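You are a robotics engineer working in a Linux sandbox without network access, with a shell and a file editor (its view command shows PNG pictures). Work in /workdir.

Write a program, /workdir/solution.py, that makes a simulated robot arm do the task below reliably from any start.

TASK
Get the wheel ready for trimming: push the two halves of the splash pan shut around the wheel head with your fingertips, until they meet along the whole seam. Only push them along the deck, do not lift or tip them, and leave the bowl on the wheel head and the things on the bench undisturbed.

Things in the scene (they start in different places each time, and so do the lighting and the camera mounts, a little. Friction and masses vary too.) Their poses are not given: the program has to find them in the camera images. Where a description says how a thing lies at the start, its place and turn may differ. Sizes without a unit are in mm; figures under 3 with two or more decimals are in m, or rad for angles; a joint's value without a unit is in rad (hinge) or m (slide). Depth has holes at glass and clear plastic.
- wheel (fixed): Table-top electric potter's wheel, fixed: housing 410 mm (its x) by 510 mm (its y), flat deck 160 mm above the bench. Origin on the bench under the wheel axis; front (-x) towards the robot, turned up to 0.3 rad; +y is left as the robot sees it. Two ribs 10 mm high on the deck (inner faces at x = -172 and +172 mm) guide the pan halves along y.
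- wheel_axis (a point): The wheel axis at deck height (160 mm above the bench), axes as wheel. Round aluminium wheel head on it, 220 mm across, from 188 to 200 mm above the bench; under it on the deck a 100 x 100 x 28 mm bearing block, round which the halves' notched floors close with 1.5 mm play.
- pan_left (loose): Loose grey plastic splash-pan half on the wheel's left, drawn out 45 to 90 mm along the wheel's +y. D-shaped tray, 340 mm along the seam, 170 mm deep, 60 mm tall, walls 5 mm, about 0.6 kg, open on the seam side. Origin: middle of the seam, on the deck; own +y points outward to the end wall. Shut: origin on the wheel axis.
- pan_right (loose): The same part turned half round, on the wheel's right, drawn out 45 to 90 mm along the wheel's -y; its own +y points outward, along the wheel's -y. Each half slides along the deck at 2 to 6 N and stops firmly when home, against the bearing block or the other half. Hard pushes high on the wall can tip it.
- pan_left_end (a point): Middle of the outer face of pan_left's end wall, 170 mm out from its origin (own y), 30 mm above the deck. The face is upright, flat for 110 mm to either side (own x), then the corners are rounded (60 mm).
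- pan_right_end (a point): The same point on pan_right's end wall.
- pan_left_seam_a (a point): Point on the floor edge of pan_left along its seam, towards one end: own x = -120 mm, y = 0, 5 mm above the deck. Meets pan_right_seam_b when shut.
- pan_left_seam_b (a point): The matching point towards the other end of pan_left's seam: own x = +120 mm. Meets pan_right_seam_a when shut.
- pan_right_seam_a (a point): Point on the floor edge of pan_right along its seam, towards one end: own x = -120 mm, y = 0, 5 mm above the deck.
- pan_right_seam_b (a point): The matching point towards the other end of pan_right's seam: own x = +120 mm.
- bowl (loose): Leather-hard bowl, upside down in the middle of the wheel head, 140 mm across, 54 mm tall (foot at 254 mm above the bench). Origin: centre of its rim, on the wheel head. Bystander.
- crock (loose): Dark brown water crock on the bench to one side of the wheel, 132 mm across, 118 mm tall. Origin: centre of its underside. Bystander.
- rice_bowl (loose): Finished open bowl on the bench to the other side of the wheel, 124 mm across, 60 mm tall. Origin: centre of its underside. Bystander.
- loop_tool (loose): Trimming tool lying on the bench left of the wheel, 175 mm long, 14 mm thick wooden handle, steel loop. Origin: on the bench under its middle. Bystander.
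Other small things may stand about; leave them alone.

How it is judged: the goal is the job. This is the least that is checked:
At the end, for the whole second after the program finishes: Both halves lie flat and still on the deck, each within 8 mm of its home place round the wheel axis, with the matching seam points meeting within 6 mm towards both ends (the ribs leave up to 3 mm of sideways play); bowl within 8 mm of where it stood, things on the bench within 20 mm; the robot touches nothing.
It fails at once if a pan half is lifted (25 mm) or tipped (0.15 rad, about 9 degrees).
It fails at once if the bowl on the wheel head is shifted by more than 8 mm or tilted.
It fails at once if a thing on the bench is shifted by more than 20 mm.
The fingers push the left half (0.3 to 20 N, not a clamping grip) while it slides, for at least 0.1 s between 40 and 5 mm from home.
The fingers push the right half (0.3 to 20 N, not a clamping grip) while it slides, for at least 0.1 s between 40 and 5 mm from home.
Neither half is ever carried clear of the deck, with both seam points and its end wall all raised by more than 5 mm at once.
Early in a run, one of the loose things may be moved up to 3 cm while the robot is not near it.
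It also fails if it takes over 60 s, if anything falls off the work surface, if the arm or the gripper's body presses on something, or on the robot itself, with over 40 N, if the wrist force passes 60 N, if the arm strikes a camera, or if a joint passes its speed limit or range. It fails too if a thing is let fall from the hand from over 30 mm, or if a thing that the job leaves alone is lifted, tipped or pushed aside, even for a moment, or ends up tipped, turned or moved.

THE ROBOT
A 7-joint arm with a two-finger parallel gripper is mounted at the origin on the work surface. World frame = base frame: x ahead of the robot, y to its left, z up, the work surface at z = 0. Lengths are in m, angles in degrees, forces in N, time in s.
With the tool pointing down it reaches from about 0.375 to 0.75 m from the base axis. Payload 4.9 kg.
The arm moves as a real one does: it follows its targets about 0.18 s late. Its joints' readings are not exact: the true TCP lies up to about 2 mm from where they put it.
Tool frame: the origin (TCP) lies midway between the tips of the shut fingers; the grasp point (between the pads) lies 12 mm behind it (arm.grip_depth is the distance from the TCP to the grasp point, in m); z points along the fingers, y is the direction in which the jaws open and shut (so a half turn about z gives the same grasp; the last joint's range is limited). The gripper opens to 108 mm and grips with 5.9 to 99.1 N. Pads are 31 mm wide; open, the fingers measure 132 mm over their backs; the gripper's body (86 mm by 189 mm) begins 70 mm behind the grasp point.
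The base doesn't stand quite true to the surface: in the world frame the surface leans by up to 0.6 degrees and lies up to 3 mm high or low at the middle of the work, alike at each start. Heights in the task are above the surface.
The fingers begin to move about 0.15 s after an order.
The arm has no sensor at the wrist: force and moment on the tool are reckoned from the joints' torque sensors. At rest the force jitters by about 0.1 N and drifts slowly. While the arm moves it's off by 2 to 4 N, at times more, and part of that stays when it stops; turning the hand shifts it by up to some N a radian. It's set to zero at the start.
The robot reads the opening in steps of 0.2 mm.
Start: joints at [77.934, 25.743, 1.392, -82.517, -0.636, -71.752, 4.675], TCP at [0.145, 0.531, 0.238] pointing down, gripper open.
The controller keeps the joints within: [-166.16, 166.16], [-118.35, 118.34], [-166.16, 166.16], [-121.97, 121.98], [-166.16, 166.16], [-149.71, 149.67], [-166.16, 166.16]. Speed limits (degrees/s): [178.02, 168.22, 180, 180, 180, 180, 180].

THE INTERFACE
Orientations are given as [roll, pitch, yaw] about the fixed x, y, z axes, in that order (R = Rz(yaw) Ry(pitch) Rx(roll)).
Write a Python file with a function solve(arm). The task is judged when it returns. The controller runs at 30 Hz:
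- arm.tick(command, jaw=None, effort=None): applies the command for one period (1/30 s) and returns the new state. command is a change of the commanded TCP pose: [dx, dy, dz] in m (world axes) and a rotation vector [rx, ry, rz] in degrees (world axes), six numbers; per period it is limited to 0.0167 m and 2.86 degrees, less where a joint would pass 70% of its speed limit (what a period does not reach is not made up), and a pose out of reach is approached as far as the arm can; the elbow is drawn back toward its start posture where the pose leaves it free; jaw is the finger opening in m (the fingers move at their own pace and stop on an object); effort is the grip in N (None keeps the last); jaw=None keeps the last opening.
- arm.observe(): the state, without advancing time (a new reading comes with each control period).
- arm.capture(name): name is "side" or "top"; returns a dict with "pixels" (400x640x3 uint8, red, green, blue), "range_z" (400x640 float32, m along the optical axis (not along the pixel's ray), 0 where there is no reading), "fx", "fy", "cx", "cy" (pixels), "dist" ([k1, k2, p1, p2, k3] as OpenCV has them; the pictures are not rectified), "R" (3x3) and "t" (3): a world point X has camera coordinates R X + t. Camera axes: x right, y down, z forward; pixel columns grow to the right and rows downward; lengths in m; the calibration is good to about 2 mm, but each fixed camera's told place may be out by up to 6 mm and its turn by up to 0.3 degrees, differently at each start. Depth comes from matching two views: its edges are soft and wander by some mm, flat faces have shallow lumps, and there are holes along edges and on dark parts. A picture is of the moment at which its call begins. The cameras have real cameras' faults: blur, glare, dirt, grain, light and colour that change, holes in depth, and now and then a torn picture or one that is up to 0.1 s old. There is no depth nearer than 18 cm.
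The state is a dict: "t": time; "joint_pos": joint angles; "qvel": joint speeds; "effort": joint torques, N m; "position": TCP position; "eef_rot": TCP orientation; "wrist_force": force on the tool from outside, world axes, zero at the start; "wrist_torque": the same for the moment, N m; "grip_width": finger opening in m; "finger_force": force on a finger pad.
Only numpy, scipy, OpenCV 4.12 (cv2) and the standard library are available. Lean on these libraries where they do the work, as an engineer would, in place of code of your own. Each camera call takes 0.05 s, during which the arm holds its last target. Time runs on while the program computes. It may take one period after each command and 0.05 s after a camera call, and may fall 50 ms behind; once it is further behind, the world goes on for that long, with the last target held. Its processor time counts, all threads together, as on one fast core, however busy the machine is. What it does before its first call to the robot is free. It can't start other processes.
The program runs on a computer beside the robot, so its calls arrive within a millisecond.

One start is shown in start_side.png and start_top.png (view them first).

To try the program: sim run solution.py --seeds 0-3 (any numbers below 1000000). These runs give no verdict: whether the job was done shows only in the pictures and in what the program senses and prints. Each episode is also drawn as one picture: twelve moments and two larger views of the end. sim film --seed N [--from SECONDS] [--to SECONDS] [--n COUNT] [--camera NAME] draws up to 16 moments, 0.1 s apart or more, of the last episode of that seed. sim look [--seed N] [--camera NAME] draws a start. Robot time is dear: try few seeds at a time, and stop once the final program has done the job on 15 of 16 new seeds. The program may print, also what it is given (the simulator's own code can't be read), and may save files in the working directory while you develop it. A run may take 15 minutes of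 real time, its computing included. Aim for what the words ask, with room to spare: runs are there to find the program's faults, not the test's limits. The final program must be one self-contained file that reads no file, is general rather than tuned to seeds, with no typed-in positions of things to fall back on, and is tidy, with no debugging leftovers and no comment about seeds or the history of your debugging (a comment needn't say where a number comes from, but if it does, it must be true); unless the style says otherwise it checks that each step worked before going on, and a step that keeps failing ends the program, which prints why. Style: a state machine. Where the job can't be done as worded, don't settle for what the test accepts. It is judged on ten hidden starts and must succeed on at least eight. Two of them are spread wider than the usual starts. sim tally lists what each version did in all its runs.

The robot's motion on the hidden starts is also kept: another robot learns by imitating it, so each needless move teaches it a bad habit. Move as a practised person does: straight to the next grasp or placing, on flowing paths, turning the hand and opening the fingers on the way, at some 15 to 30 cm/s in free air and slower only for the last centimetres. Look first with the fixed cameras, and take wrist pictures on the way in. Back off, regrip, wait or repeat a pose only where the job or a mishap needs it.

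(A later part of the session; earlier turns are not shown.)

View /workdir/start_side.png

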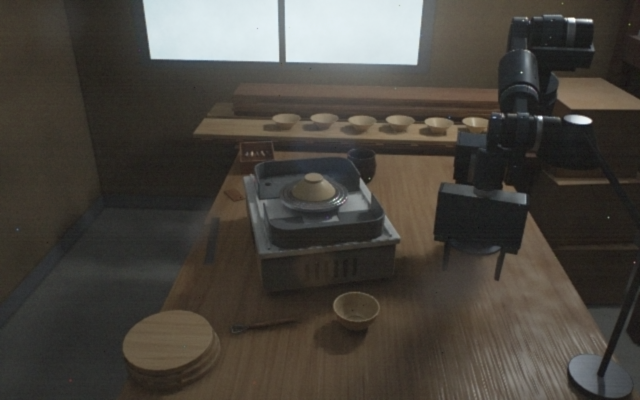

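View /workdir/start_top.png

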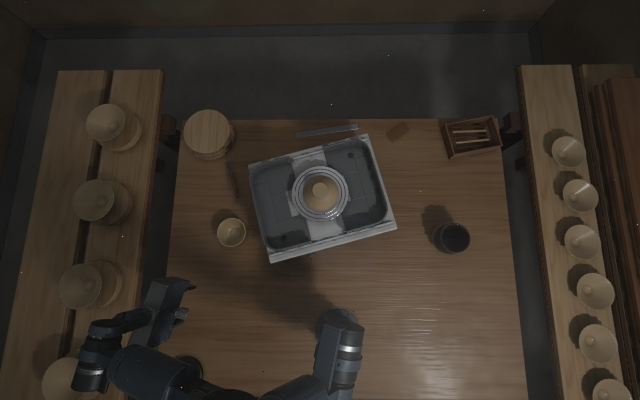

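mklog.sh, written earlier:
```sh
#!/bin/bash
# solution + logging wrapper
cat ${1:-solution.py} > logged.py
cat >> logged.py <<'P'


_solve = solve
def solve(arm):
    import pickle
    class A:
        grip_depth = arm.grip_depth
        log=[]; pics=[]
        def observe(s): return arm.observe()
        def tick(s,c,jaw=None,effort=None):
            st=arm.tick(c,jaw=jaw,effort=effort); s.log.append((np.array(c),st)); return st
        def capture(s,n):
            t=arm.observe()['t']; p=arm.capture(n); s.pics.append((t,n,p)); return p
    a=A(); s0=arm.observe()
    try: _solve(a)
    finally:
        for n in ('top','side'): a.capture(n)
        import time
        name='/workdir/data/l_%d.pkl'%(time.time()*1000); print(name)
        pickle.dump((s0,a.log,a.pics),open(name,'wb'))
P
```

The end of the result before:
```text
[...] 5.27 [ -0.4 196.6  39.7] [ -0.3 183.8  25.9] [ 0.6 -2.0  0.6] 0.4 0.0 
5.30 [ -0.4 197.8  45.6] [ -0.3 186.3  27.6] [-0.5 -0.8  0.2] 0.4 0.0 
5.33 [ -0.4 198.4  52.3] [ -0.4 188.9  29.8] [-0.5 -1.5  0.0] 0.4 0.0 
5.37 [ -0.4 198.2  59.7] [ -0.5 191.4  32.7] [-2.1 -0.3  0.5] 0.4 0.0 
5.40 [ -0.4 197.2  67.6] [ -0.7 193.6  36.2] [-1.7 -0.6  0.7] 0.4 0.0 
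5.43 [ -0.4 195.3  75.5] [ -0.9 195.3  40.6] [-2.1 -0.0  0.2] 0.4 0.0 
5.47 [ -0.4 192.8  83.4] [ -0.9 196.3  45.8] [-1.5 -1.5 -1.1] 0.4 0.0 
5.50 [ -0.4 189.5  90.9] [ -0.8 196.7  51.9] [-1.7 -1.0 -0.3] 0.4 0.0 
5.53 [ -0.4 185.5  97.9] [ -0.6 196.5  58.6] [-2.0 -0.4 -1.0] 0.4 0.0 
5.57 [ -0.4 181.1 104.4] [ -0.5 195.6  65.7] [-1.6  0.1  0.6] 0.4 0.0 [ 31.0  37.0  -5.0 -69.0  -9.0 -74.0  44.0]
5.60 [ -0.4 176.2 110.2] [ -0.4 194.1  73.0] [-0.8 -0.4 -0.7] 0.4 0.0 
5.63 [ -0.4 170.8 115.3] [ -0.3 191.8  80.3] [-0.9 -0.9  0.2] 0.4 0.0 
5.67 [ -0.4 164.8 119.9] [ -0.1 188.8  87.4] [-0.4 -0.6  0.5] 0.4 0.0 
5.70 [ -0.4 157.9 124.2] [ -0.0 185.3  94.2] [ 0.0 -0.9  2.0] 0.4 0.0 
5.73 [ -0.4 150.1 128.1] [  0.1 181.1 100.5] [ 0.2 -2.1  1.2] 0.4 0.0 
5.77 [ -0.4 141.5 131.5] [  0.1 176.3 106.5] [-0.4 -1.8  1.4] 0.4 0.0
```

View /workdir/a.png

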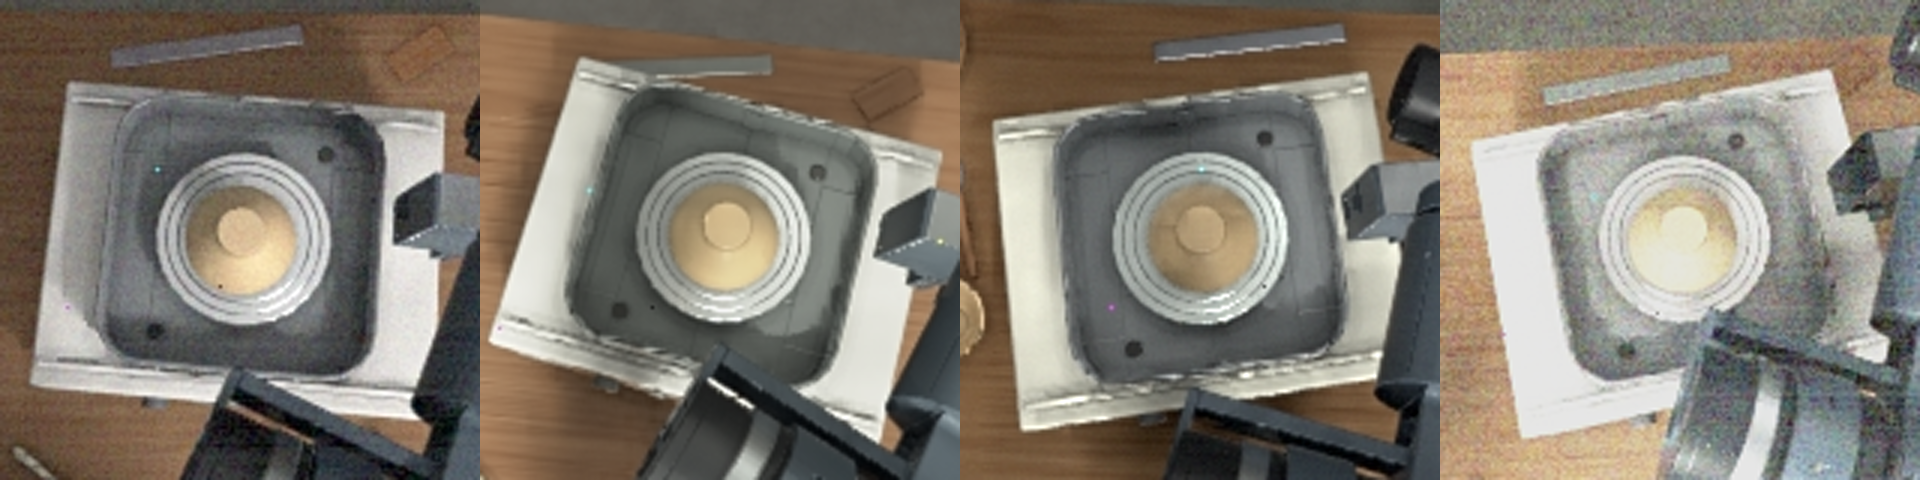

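```bash
cd /workdir; cat solution.py; ./mklog.sh; sim run logged.py --seeds 100-107 | grep -v -e printed -e drawn -e pkl; python3 summ.py 8
```

View /workdir/a.png

```text
"""Push the two halves of a potter's wheel's splash pan shut with the fingertips.

The top camera's depth picture gives the wheel's pose and how far each half is drawn out.
The shut fingers push each end wall low down, in its middle, until the half is felt to stop.
"""
from contextlib import suppress
from dataclasses import dataclass
from enum import Enum, auto

import cv2
import numpy as np
from scipy.interpolate import BSpline
from scipy.optimize import least_squares
from scipy.spatial.transform import Rotation, Slerp

DT = 1 / 30
UP = np.array([0.0, 0.0, 1.0])
LEFT, RIGHT = 1, -1
NAME = {LEFT: "left", RIGHT: "right"}

# The wheel and the pan (m).
DECK_Z = 0.160
HOUSING = np.array([0.410, 0.510])
HEAD_RADIUS, HEAD_HEIGHT = 0.110, 0.040
PAN_DEPTH, PAN_CORNER, PAN_WALL = 0.170, 0.060, 0.005

# The hand's places (m) and attitude (degrees).
FINGER = 0.011          # from the TCP to the fingertip's pushing face
PUSH_HEIGHT = 0.022     # TCP above the deck while pushing
CLEAR_HEIGHT = 0.090    # TCP above the deck, clear of the pan's rim
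CROSS_HEIGHT = 0.145    # TCP above the deck, clear of the bowl
RUN_UP = 0.045          # room left outside an end wall, in case the half has been moved
BACK_OFF = 0.028        # the fingers leave a wall level before they rise
TIP_LEAD = 10.0         # the hand leans outward, so that the fingertip meets the wall first
MAX_LEAN = 25.0         # the hand leans toward the robot when the wall is far away

# Speeds (m/s), acceleration (m/s^2) and the longest step of one period (m).
FREE_SPEED, PUSH_SPEED, SEAT_SPEED = 0.28, 0.065, 0.018
ACCEL = 0.7
MAX_STEP = 0.016

# Forces (N).
SEAT_FORCE = 9.0        # more than a half takes to slide
STOP_FORCE = 16.0       # ends any motion at once

# Checks (m) and retries.
CAMERA_DOUBT = 0.012    # the slow part of a push begins this early when home is only seen
TOUCH_DOUBT = 0.004     # and this early when it has been felt
STOP_RANGE = 0.020      # a stop further than this from the expected place is not home
HOME_TOLERANCE = 0.006
SEAM_TOLERANCE = 0.003
PUSH_OFFSETS = (0.0, 0.035, -0.035)  # where along the wall each try pushes, to free a caught half


class StepFailed(Exception):
    """A step did not work; the message says why."""


# ---------------------------------------------------------------- perception

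@dataclass
class Wheel:
    """The wheel's pose as the top camera sees it."""
    axis: np.ndarray
    yaw: float
    seen_deck_z: float

    @property
    def rotation(self):
        return Rotation.from_euler("z", self.yaw)

    def outward(self, side):
        return self.rotation.apply([0.0, side, 0.0])

    def point(self, side, out, height, offset=0.0):
        """World point `out` from the axis, `height` above the deck and `offset` along the seam."""
        return np.append(self.axis, DECK_Z) + self.rotation.apply([offset, side * out, height])

    def out_of(self, side, position):
        return (position[:2] - self.axis) @ self.outward(side)[:2]

    def local(self, points):
        """Camera points in the wheel's frame, with heights above the deck."""
        return (points - np.append(self.axis, self.seen_deck_z)) @ self.rotation.as_matrix()


def world_points(picture):
    """World point of every pixel, NaN where there is no depth."""
    depth = np.where(picture["range_z"] > 0, picture["range_z"], np.float32(np.nan))
    rows, cols = depth.shape
    u = ((np.arange(cols) - picture["cx"]) / picture["fx"]).astype(np.float32)
    v = ((np.arange(rows) - picture["cy"]) / picture["fy"]).astype(np.float32)
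    to_world = np.column_stack([picture["R"].T, -picture["R"].T @ picture["t"]])
    return cv2.transform(cv2.merge([depth * u, depth * v[:, None], depth]), to_world)


def find_housing(points):
    """Points on top of the housing, and the centre and yaw of its outline."""
    z = points[..., 2]
    mask = ((z > DECK_Z - 0.022) & (z < DECK_Z + 0.115)).astype(np.uint8)
    mask = cv2.morphologyEx(mask, cv2.MORPH_OPEN, np.ones((2, 2), np.uint8)) & mask
    count, labels, stats, _ = cv2.connectedComponentsWithStats(mask)
    for label in 1 + np.argsort(-stats[1:count, cv2.CC_STAT_AREA])[:5]:
        top = points[labels == label]
        centre, size, angle = cv2.minAreaRect(top[:, :2].copy())
        if np.all(np.abs(np.sort(size) - HOUSING - [0.01, 0.03]) < [0.04, 0.06]):
            return top, np.array(centre), np.radians((angle + 45) % 90 - 45)
    raise StepFailed("the wheel's housing is not in the top picture")


def find_wheel(points):
    """Axis from the round wheel head, yaw from the pan's walls."""
    top, centre, yaw = find_housing(points)
    radius = np.linalg.norm(top[:, :2] - centre, axis=1)
    floor_z = np.median(top[radius > 0.14, 2])
    head = top[(radius < 0.14) & (top[:, 2] > floor_z + 0.025)]
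    if len(head) < 500:
        raise StepFailed("the wheel head is not in the top picture")
    rim = cv2.convexHull(head[:, :2].copy())[:, 0].astype(float)
    circle = least_squares(lambda c: np.linalg.norm(rim - c[:2], axis=1) - c[2],
                           [*centre, HEAD_RADIUS], loss="cauchy", f_scale=0.002).x
    if abs(circle[2] - HEAD_RADIUS) > 0.008:
        raise StepFailed("the wheel head does not look round")
    radius = np.linalg.norm(top[:, :2] - circle[:2], axis=1)
    head_z = np.median(top[(radius > 0.075) & (radius < 0.100), 2])
    wheel = Wheel(circle[:2], yaw, head_z - HEAD_HEIGHT)

    walls = wheel.local(top[(radius > 0.14) & (top[:, 2] > head_z)])[:, :2]

    def wall_distance(p):
        turn, shift, left, right = p
        x = walls[:, 0] * np.cos(turn) + walls[:, 1] * np.sin(turn) - shift
        y = walls[:, 1] * np.cos(turn) - walls[:, 0] * np.sin(turn)
        q = np.abs([x, y - np.where(y > 0, left, -right)]) - (PAN_DEPTH - PAN_CORNER)
        inner = np.minimum(q.max(axis=0), 0)
        return np.hypot(*np.maximum(q, 0)) + inner - (PAN_CORNER - PAN_WALL / 2)

    guess = [0.0, 0.0, drawn_out(top, wheel, LEFT), drawn_out(top, wheel, RIGHT)]
    fit = least_squares(wall_distance, guess, loss="soft_l1", f_scale=0.002, max_nfev=8)
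    if np.median(np.abs(fit.fun)) > 0.004:
        raise StepFailed("the pan's walls do not fit its shape")
    wheel.yaw += fit.x[0]
    return wheel


def drawn_out(points, wheel, side):
    """How far a half stands from home, by the upper part of its end wall."""
    points = points.reshape(-1, 3)
    x, y, z = wheel.local(points[np.abs(points[:, 2] - wheel.seen_deck_z - 0.053) < 0.015]).T
    out = side * y[(np.abs(x) < 0.105) & (side * y > 0.145) & (side * y < 0.33)]
    if len(out):
        counts, edges = np.histogram(out, np.arange(0.145, 0.335, 0.005))
        out = out[np.abs(out - edges[np.argmax(counts)] - 0.0025) < 0.008]
    if len(out) < 20:
        raise StepFailed(f"the {NAME[side]} half's end wall cannot be seen")
    return np.median(out) + PAN_WALL / 2 - PAN_DEPTH


# -------------------------------------------------------------------- motion

class Hand:
    """Keeps the commanded pose and moves it along smooth paths, with the fingers shut."""

    def __init__(self, arm):
        self.arm = arm
        self.state = arm.observe()
        self.position = np.array(self.state["position"])
        self.rotation = Rotation.from_euler("xyz", self.state["eef_rot"], degrees=True)

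    def step(self, position, rotation=None):
        rotation = self.rotation if rotation is None else rotation
        move = position - self.position
        move *= MAX_STEP / max(np.linalg.norm(move), MAX_STEP)
        turn = (rotation * self.rotation.inv()).as_rotvec(degrees=True)
        self.state = self.arm.tick([*move, *turn], jaw=0.0, effort=20.0)
        self.position, self.rotation = self.position + move, rotation

    def relax(self):
        """Stop pressing: take the target back to where the hand is."""
        self.step(np.array(self.state["position"]))

    def sweep(self, corners, rotation=None, end_speed=0.0):
        """Follow the spline inside the given corners, turning the hand on the way."""
        points = timed_path(np.vstack([self.position, *corners]), end_speed)
        ends = [self.rotation, self.rotation if rotation is None else rotation]
        share = np.linspace(0, 1, len(points) + 1)[1:]
        turns = Slerp([0, 1], Rotation.concatenate(ends))(0.5 - 0.5 * np.cos(np.pi * share))
        free = False  # the guard waits until the force of the last push has died away
        for point, turn in zip(points, turns):
            self.step(point, turn)
            force = np.linalg.norm(self.state["wrist_force"])
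            if free and force > STOP_FORCE:
                self.relax()
                raise StepFailed("the hand ran into something")
            free = free or force < SEAT_FORCE


def timed_path(corners, end_speed):
    """One point a period along a B-spline, from rest, slowing for its bends."""
    degree = min(3, len(corners) - 1)
    knots = np.pad(np.linspace(0, 1, len(corners) - degree + 1), degree, mode="edge")
    path = BSpline(knots, corners, degree)(np.linspace(0, 1, 200))
    steps = np.diff(path, axis=0)
    length = np.linalg.norm(steps, axis=1)
    along = np.append(0, np.cumsum(length))
    bend = np.linalg.norm(np.diff(steps / length[:, None], axis=0), axis=1) / length[1:]
    limit = np.minimum(FREE_SPEED, np.sqrt(ACCEL / np.maximum(bend, 1e-6)))
    limit = np.concatenate([[0.0], limit, [end_speed]])
    speed = np.sqrt(np.min(limit ** 2 + 2 * ACCEL * np.abs(along[:, None] - along), axis=1))
    times = np.append(0, np.cumsum(2 * length / (speed[1:] + speed[:-1])))
    ticks = np.linspace(0, times[-1], int(np.ceil(times[-1] / DT)) + 1)[1:]
    return np.column_stack([np.interp(ticks, times, axis) for axis in path.T])


def pushing_attitude(wheel, side, farthest):
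    """Fingers down, the back of one toward the wall, leaning as far as the reach needs."""
    lean = np.interp(np.hypot(*farthest[:2]), [0.64, 0.80], [0.0, MAX_LEAN])
    return wheel.rotation * Rotation.from_euler("xy", [180 - side * TIP_LEAD, -lean], degrees=True)


# ------------------------------------------------------------- state machine

class State(Enum):
    SURVEY = auto()
    APPROACH = auto()
    PUSH = auto()
    CHECK_HOME = auto()
    CHECK_SEAM = auto()
    WITHDRAW = auto()
    INSPECT = auto()
    RECOVER = auto()
    DONE = auto()
    FAILED = auto()


class Job:
    """Shuts the left half, which is nearer to the hand, then the right one against it.

    Each state has a method of its name, which returns the next state or raises StepFailed.
    """

    def __init__(self, arm):
        self.arm = arm
        self.hand = Hand(arm)
        self.wheel = None
        self.side = LEFT
        self.seen = {}          # each half's distance from home, as last seen
        self.felt = {}          # the same where its push ended, by the arm's own position
        self.at_wall = False
        self.failures = 0

    def run(self):
        state = State.SURVEY
        while state not in (State.DONE, State.FAILED):
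            try:
                state = getattr(self, state.name.lower())()
            except StepFailed as error:
                print(f"{state.name} failed: {error}")
                self.failures += 1
                hopeless = state in (State.SURVEY, State.RECOVER)
                state = State.FAILED if hopeless else State.RECOVER
        print("The pan is shut." if state is State.DONE else "Gave up: a step kept failing.")

    # States.

    def survey(self):
        """Find the wheel and both halves, with new pictures if the first are poor."""
        for tries_left in reversed(range(4)):
            points = self.top_points(3)
            try:
                self.wheel = find_wheel(points)
                self.seen = {side: drawn_out(points, self.wheel, side) for side in NAME}
                return State.APPROACH
            except StepFailed:
                if not tries_left:
                    raise

    def approach(self):
        """Swing to the outside of the end wall and arrive already moving toward it."""
        wheel, side, position = self.wheel, self.side, self.hand.position
        wall = PAN_DEPTH + self.seen[side] + FINGER
        offset = PUSH_OFFSETS[self.failures]
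        run_in = [wheel.point(side, wall + gap, PUSH_HEIGHT, offset) for gap in (RUN_UP, 0.018)]
        here = wheel.out_of(side, position)
        if here > PAN_DEPTH:
            corners = [wheel.point(side, wall + RUN_UP + 0.025, position[2] - DECK_Z, offset)]
        else:
            corners = [position - BACK_OFF * wheel.outward(side)]
            corners += [wheel.point(side, out, CROSS_HEIGHT)
                        for out in (here - BACK_OFF, 0.0, wall + RUN_UP + 0.01)]
        self.at_wall = False
        self.hand.sweep(corners + run_in, pushing_attitude(wheel, side, run_in[0]), PUSH_SPEED)
        return State.PUSH

    def push(self):
        """Slide the half inward, slowly at the last, until it stands still under the finger."""
        wheel, side, hand = self.wheel, self.side, self.hand
        outward = wheel.outward(side)
        if side == LEFT:
            home, doubt = 0.0, CAMERA_DOUBT
        else:
            home, doubt = -self.felt[LEFT], TOUCH_DOUBT
        self.at_wall = True
        places, forces = [], []
        while True:
            to_go = self.from_home(hand.position) - home
            if to_go < -doubt - STOP_RANGE:
                raise StepFailed(f"the {NAME[side]} half was not felt to stop")
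            speed = np.interp(to_go - doubt, [-0.004, 0.012], [SEAT_SPEED, PUSH_SPEED])
            hand.step(hand.position - outward * speed * DT)
            places.append(self.from_home(hand.state["position"]))
            forces.append(hand.state["wrist_force"] @ outward)
            force = forces[-1] - np.median(forces[:7])  # the run-in gives the reading's offset
            still = len(places) > 3 and places[-4] - places[-1] < SEAT_SPEED * DT
            if force > STOP_FORCE or (force > SEAT_FORCE and still):
                break
        hand.relax()
        self.felt[side] = places[-1]
        return State.CHECK_HOME if side == LEFT else State.CHECK_SEAM

    def check_home(self):
        """The left half must have stopped at the bearing block; also look anew at the right one."""
        if self.felt[LEFT] > STOP_RANGE:
            raise StepFailed(f"the left half stopped {1000 * self.felt[LEFT]:.0f} mm from home")
        self.look_at([RIGHT])
        self.side = RIGHT
        return State.APPROACH

    def check_seam(self):
        """The two stops must lie a whole pan apart."""
        gap = self.felt[LEFT] + self.felt[RIGHT]
        if gap > SEAM_TOLERANCE:
            raise StepFailed(f"the halves stopped {1000 * gap:.0f} mm apart")
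        return State.WITHDRAW

    def withdraw(self):
        self.leave()
        return State.INSPECT

    def inspect(self):
        """Every end wall that the arm does not hide must be seen at home."""
        for side in self.look_at(NAME, pictures=3):
            if self.seen[side] > HOME_TOLERANCE:
                raise StepFailed(f"the {NAME[side]} half is {1000 * self.seen[side]:.0f} mm out")
        return State.DONE

    def recover(self):
        """Get clear, look again and go back to the first half that is not home."""
        self.leave()
        if self.failures == len(PUSH_OFFSETS):
            return State.FAILED
        self.look_at(NAME, pictures=3)
        if self.seen[LEFT] > HOME_TOLERANCE:
            self.side = LEFT
        return State.APPROACH

    # Helpers.

    def top_points(self, pictures):
        """World points from the top camera; the median of several pictures hides a torn one."""
        shots = [self.arm.capture("top") for _ in range(pictures)]
        depth = np.median([shot["range_z"] for shot in shots], axis=0)
        return world_points({**shots[0], "range_z": depth})

    def look_at(self, sides, pictures=1):
        """Measure the given halves again; returns those whose end wall is in view."""
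        points, in_view = self.top_points(pictures), []
        for side in sides:
            with suppress(StepFailed):
                self.seen[side] = drawn_out(points, self.wheel, side)
                in_view.append(side)
        return in_view

    def from_home(self, position):
        """How far the present half is from home when the TCP touches it at `position`."""
        return self.wheel.out_of(self.side, position) - PAN_DEPTH - FINGER

    def leave(self):
        """Move off the wall and above the rim or, away from a wall, straight up."""
        position, outward = self.hand.position, self.wheel.outward(self.side)
        height = position[2] - DECK_Z
        if self.at_wall:
            rise = (CLEAR_HEIGHT - height) * UP
            away = BACK_OFF * outward
            self.hand.sweep([position + away, position + 2 * away + rise])
        elif height < CLEAR_HEIGHT - 0.005:
            self.hand.sweep([position + (CLEAR_HEIGHT - height) * UP])
        self.at_wall = False


def solve(arm):
    Job(arm).run()
seed 100: ran (11.95 s)
  peaks (forces smoothed over 0.04 s; joint_speed as a share of its limit): {'wrist_N': 12.44, 'joint_speed': 0.21}
    The pan is shut.
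seed 101: ran (11.88 s)
  peaks (forces smoothed over 0.04 s; joint_speed as a share of its limit): {'wrist_N': 12.98, 'joint_speed': 0.22}
    The pan is shut.
seed 102: ran (12.08 s)
  peaks (forces smoothed over 0.04 s; joint_speed as a share of its limit): {'wrist_N': 13.46, 'joint_speed': 0.22}
    The pan is shut.
seed 103: ran (11.38 s)
  peaks (forces smoothed over 0.04 s; joint_speed as a share of its limit): {'wrist_N': 12.14, 'joint_speed': 0.21}
    The pan is shut.
seed 104: ran (11.88 s)
  peaks (forces smoothed over 0.04 s; joint_speed as a share of its limit): {'wrist_N': 13.79, 'joint_speed': 0.21}
    The pan is shut.
seed 105: ran (11.65 s)
  peaks (forces smoothed over 0.04 s; joint_speed as a share of its limit): {'wrist_N': 12.64, 'joint_speed': 0.21}
    The pan is shut.
seed 106: ran (11.48 s)
  peaks (forces smoothed over 0.04 s; joint_speed as a share of its limit): {'wrist_N': 13.77, 'joint_speed': 0.22}
    The pan is shut.
seed 107: ran (10.88 s)
  peaks (forces smoothed over 0.04 s; joint_speed as a share of its limit): {'wrist_N': 16.33, 'joint_speed': 0.23}
    The pan is shut.
8 run
009021.pkl axis [551.6  98.7] yaw 0.22 T 9.8 q4max -57 bowl [-7.1  2.7] [-6.6  2.7]
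   seen 0.0:[49.3 69.8] 4.4:[-2.5 69.4] 10.0:[ 1.0 -1.3] ends [ 1.7  1.0 -1.8 -2.4]
   contact 2.58-4.60 first [  0.1 221.1  22.7] last [ -0.1 170.5  22.9] slide 1.7 peak 10.0 stop -9.2
   contact 7.60-9.27 first [   1.1 -260.1   23.6] last [   0.7 -189.2   23.0] slide 2.4 peak 12.6 stop 9.5
   gap 0.3
009772.pkl axis [548.2 -22.1] yaw 0.06 T 10.3 q4max -56 bowl [-6.8  0.0] [-5.9 -0.5]
   seen 0.0:[84.8 76.0] 4.6:[-0.9 76.1] 10.5:[ 2.2 -3.3] ends [ 2.0  2.1 -3.9 -3.3]
   contact 2.65-4.80 first [  0.3 268.4  23.0] last [  0.2 181.2  22.7] slide 3.1 peak 10.6 stop 1.4
   contact 7.97-9.77 first [   0.2 -258.4   23.3] last [  -0.1 -178.8   23.0] slide 2.3 peak 13.5 stop -0.9
   gap 0.5
010240.pkl axis [544.4 -96.7] yaw -0.28 T 10.4 q4max -60 bowl [-5.7  2.8] [-5.7  3.3]
   seen 0.0:[71.4 78.1] 4.5:[-0.6 78.4] 10.6:[ 2.1 -3.5] ends [ 1.6  2.7 -3.4 -3.1]
   contact 3.02-4.63 first [ -0.5 261.6  23.3] last [ -0.5 189.7  22.8] slide 1.6 peak 11.5 stop 10.0
   contact 8.00-9.83 first [   0.7 -251.9   22.8] last [   0.4 -170.0   22.8] slide 2.0 peak 12.1 stop -9.8
   gap 0.2
012664.pkl axis [571.3  58.9] yaw -0.12 T 10.5 q4max -56 bowl [-3.4 -0.4] [-4.5 -1.1]
   seen 0.0:[64.7 79.1] 4.8:[-3.0 78.9] 10.7:[-0.9 -1.7] ends [-0.8 -1.2 -2.0 -1.1]
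   contact 2.92-5.03 first [ -0.3 241.5  22.9] last [ -1.0 175.1  22.8] slide 3.5 peak 11.5 stop -4.5
   contact 8.13-9.97 first [   0.4 -264.7   23.2] last [  -0.1 -184.6   22.6] slide 3.5 peak 13.8 stop 4.8
   gap 0.2
039867.pkl axis [568.3 -66.7] yaw -0.22 T 10.3 q4max -59 bowl [-1.7  2.6] [-2.0  1.6]
   seen 0.0:[77.3 50.5] 5.0:[-1.5 50.2] 10.5:[ 1.4 -2.4] ends [ 2.7 -0.4 -2.5 -3.3]
   contact 3.12-5.27 first [  0.1 258.6  23.1] last [  0.3 179.0  22.9] slide 3.3 peak 11.8 stop -0.8
   contact 8.33-9.80 first [   1.5 -234.1   23.2] last [   0.7 -180.9   23.0] slide 3.5 peak 14.1 stop 1.0
   gap 0.2
042124.pkl axis [572.6  90.4] yaw 0.00 T 10.1 q4max -59 bowl [-8.2 -3.5] [-9.2 -3.3]
   seen 0.0:[53.0 75.6] 4.5:[-2.1 75.1] 10.2:[-0.0 -1.8] ends [-0.3  0.3 -4.1 -1.8]
   contact 2.75-4.73 first [  0.4 228.9  22.9] last [ -0.0 173.3  22.9] slide 3.1 peak 9.2 stop -6.4
   contact 7.73-9.53 first [   1.0 -265.2   23.3] last [   0.7 -186.6   22.8] slide 2.5 peak 13.1 stop 6.8
   gap 0.4
042415.pkl axis [549.4 -34.0] yaw -0.03 T 9.9 q4max -57 bowl [-1.3 -2.2] [-1.0 -2.8]
   seen 0.0:[50.0 83.6] 4.0:[-0.6 83.8] 10.1:[ 1.1 -3.6] ends [ 1.0  0.9 -4.7 -0.9]
   contact 2.75-4.20 first [  0.5 237.7  23.1] last [  0.5 185.4  22.6] slide 2.9 peak 12.0 stop 5.6
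   contact 7.47-9.40 first [   0.2 -263.6   23.1] last [   0.0 -175.4   23.0] slide 3.4 peak 13.3 stop -4.5
   gap 1.1
044359.pkl axis [566.4 -70.2] yaw 0.14 T 9.3 q4max -52 bowl [-8.6  0.4] [-9.1 -0.9]
   seen 0.0:[50.2 51.1] 4.0:[-0.5 51.1] 9.5:[ 1.5 -3.0] ends [ 0.2  1.5 -4.1 -0.7]
   contact 2.78-4.17 first [  0.1 235.3  22.7] last [  0.2 186.8  22.6] slide 2.4 peak 13.9 stop 6.9
   contact 7.37-8.80 first [   0.6 -226.8   22.9] last [   0.4 -173.3   23.4] slide 2.0 peak 12.7 stop -6.5
   gap 0.4
```

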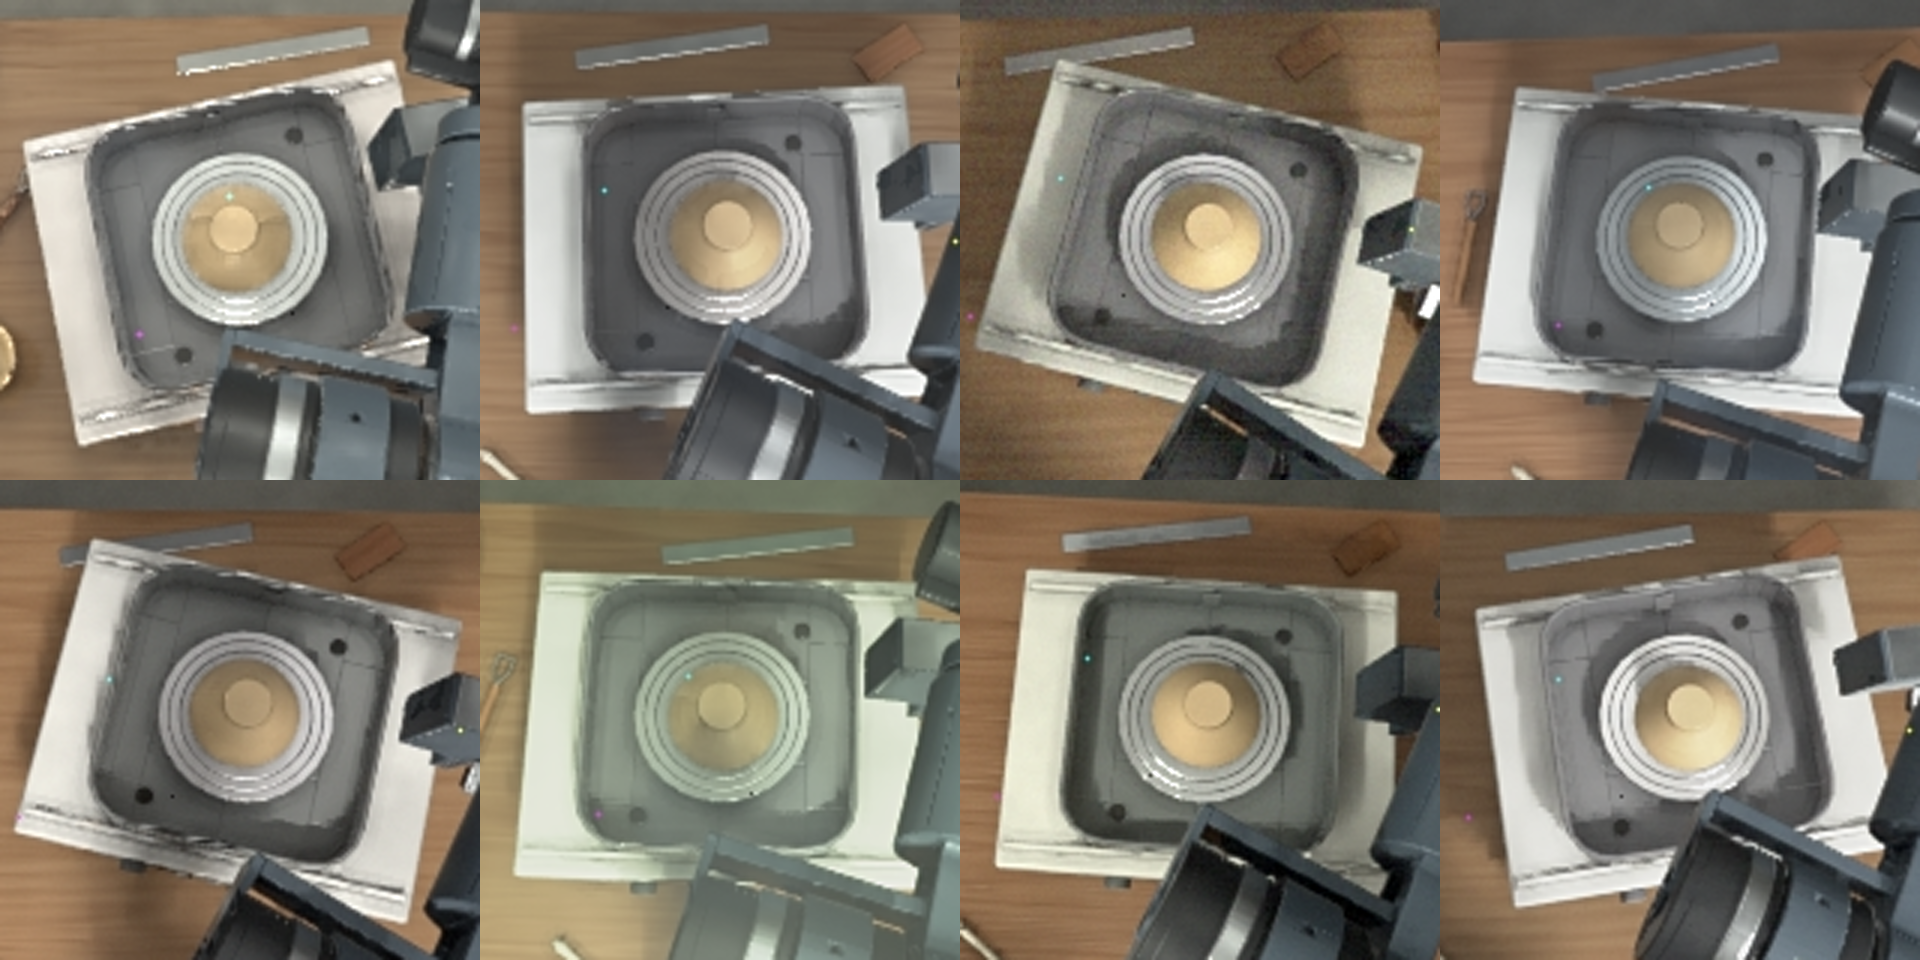

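```bash
cd /workdir; sim run solution.py --seeds 200-207 | grep -v -e printed -e drawn; python3 - <<'E'
import cv2,glob,pickle,numpy as np
fs=[sorted(glob.glob('pics/film_*_%d.png'%s))[-1] for s in range(200,208)]
t=[cv2.resize(cv2.imread(f)[740:1040,90:490],None,fx=1.2,fy=1.2,interpolation=cv2.INTER_CUBIC) for f in fs]
cv2.imwrite('a.png',np.vstack([np.hstack(t[:4]),np.hstack(t[4:])])); print(fs[0])
t=[]
for f in sorted(glob.glob('data/l_*.pkl'))[-8:]:
    s0,log,pics=pickle.load(open(f,'rb'))
    g=[cv2.equalizeHist(cv2.cvtColor(p[2]['pixels'][90:330,130:530],cv2.COLOR_RGB2GRAY)) for p in (pics[0],pics[-2])]
    t.append(cv2.resize(cv2.merge([g[1],g[1],g[0]]),None,fx=1.2,fy=1.2))
    F=[np.linalg.norm(s['wrist_force']) for c,s in log if s['finger_force']==0]; print('free-air force max %.1f'%max(F))
cv2.imwrite('b.png',np.vstack([np.hstack(t[:4]),np.hstack(t[4:])]))
E
sim tally
```

View /workdir/a.png

View /workdir/b.png

```text
seed 200: ran (11.62 s)
  peaks (forces smoothed over 0.04 s; joint_speed as a share of its limit): {'wrist_N': 12.58, 'joint_speed': 0.21}
    The pan is shut.
seed 201: ran (11.08 s)
  peaks (forces smoothed over 0.04 s; joint_speed as a share of its limit): {'wrist_N': 11.68, 'joint_speed': 0.21}
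    The pan is shut.
seed 202: ran (11.18 s)
  peaks (forces smoothed over 0.04 s; joint_speed as a share of its limit): {'wrist_N': 15.98, 'joint_speed': 0.23}
    The pan is shut.
seed 203: ran (11.95 s)
  peaks (forces smoothed over 0.04 s; joint_speed as a share of its limit): {'wrist_N': 13.77, 'joint_speed': 0.21}
    The pan is shut.
seed 204: ran (10.88 s)
  peaks (forces smoothed over 0.04 s; joint_speed as a share of its limit): {'wrist_N': 14.73, 'joint_speed': 0.24}
    The pan is shut.
seed 205: ran (11.25 s)
  peaks (forces smoothed over 0.04 s; joint_speed as a share of its limit): {'wrist_N': 12.25, 'joint_speed': 0.22}
    The pan is shut.
seed 206: ran (11.28 s)
  peaks (forces smoothed over 0.04 s; joint_speed as a share of its limit): {'wrist_N': 13.38, 'joint_speed': 0.2}
    The pan is shut.
seed 207: ran (10.98 s)
  peaks (forces smoothed over 0.04 s; joint_speed as a share of its limit): {'wrist_N': 12.4, 'joint_speed': 0.21}
    The pan is shut.
8 run
pics/film_32_200.png
free-air force max 5.5
free-air force max 5.2
free-air force max 5.6
free-air force max 4.5
free-air force max 3.6
free-air force max 5.7
free-air force max 5.9
free-air force max 5.0
version 1, grab.py: 6 runs, on seeds 0-5; peak wrist force 0 N, highest fall 0 mm, largest shift of a thing to be left alone 0 mm
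version 2, logged.py: 2 runs, on seeds 0-1; peak wrist force 22 N, highest fall 0 mm, largest shift of a thing to be left alone 0 mm
version 3, logged.py: 4 runs, on seeds 2-5; peak wrist force 14 N, highest fall 0 mm, largest shift of a thing to be left alone 0 mm
version 4, logged.py: 2 runs, on seeds 6-7; peak wrist force 16 N, highest fall 0 mm, largest shift of a thing to be left alone 0 mm
version 5, logged.py: 2 runs, on seeds 8-9; peak wrist force 15 N, highest fall 0 mm, largest shift of a thing to be left alone 0 mm
version 6, logged.py: 8 runs, on seeds 100-107; peak wrist force 16 N, highest fall 0 mm, largest shift of a thing to be left alone 0 mm
version 7, solution.py as it stands: 8 runs, on seeds 200-207; peak wrist force 16 N, highest fall 0 mm, largest shift of a thing to be left alone 0 mm
```

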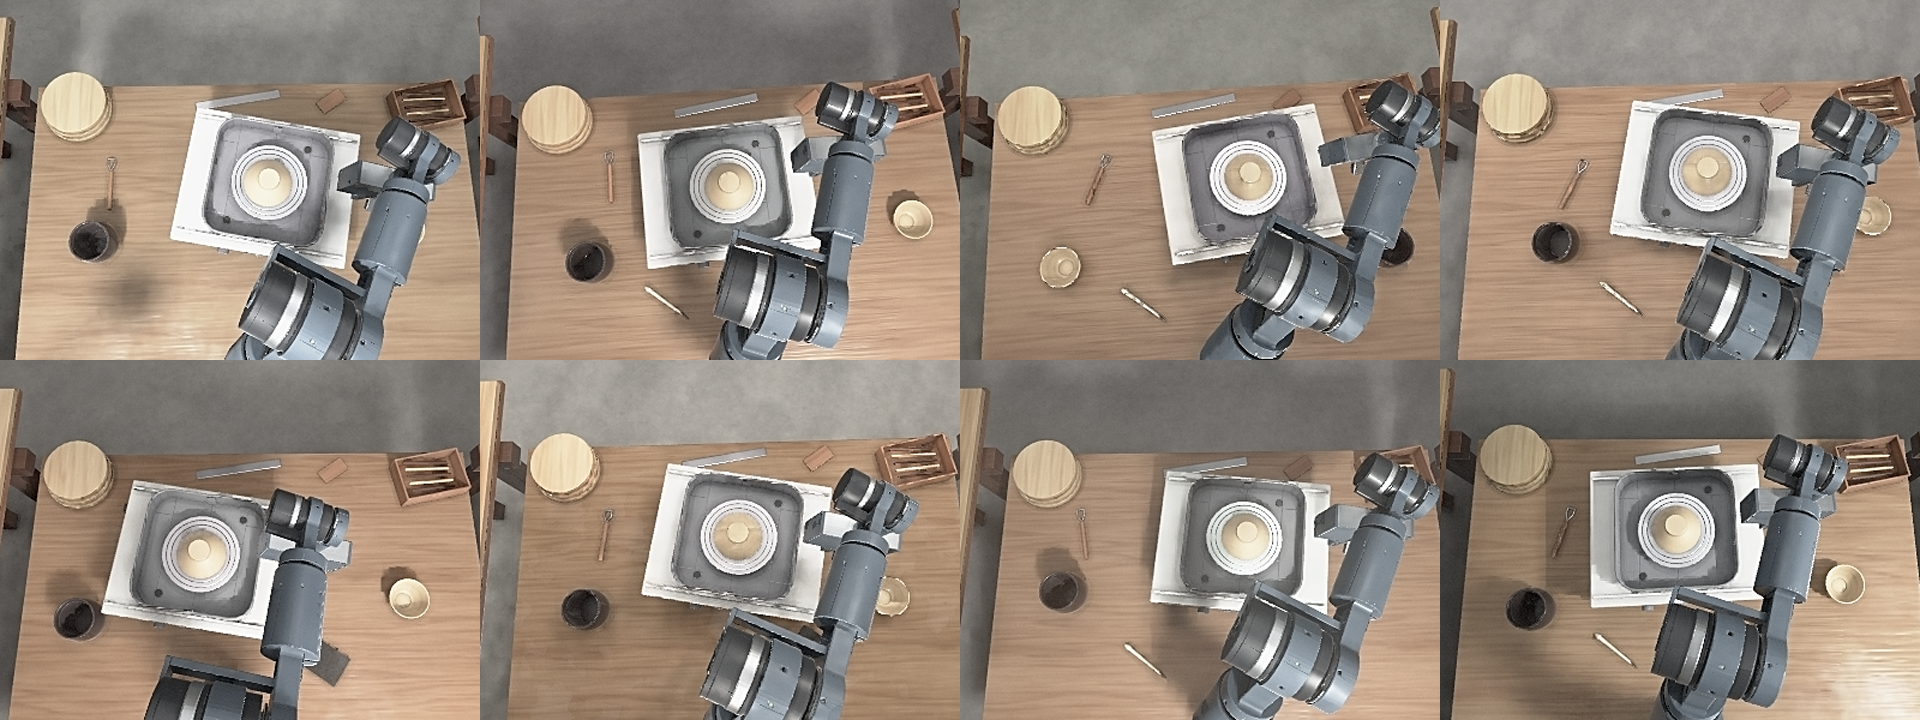

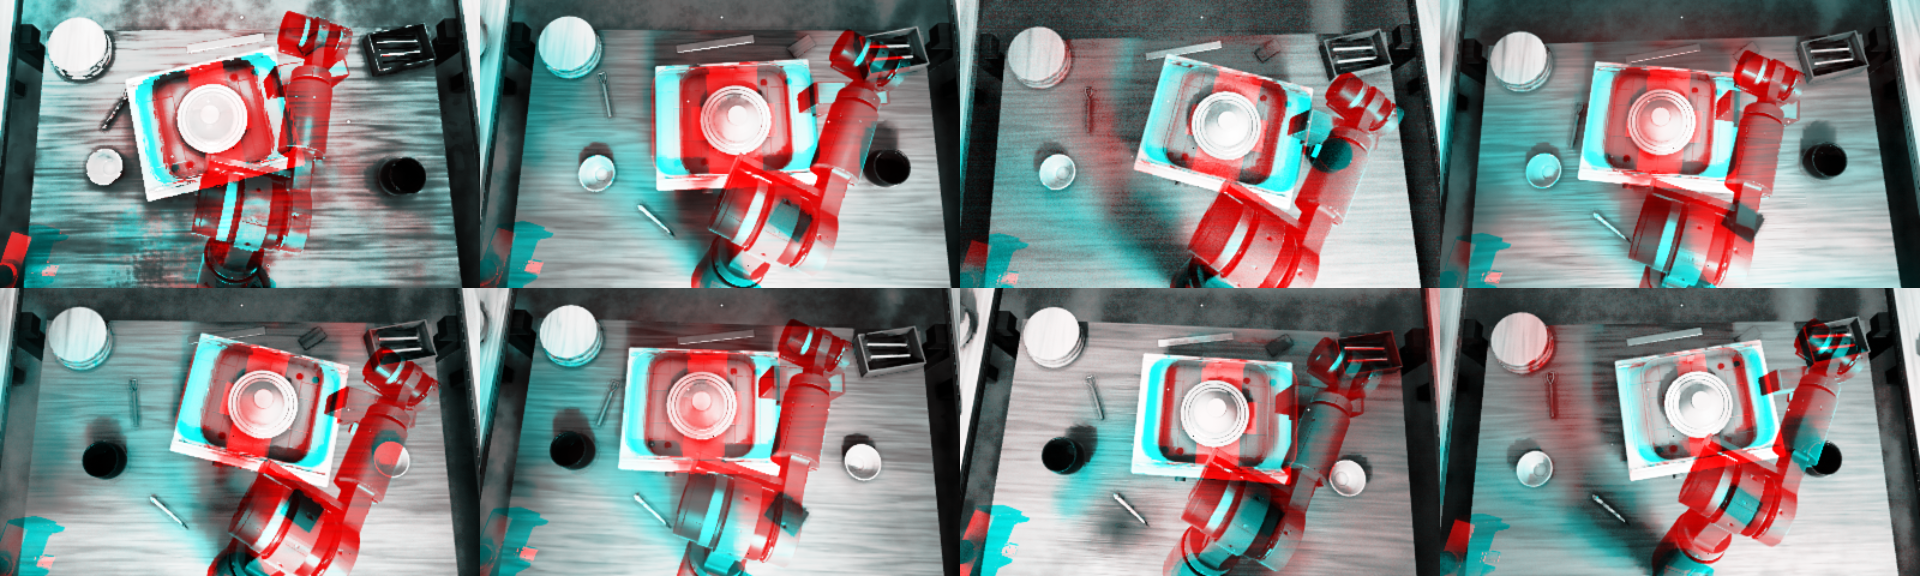

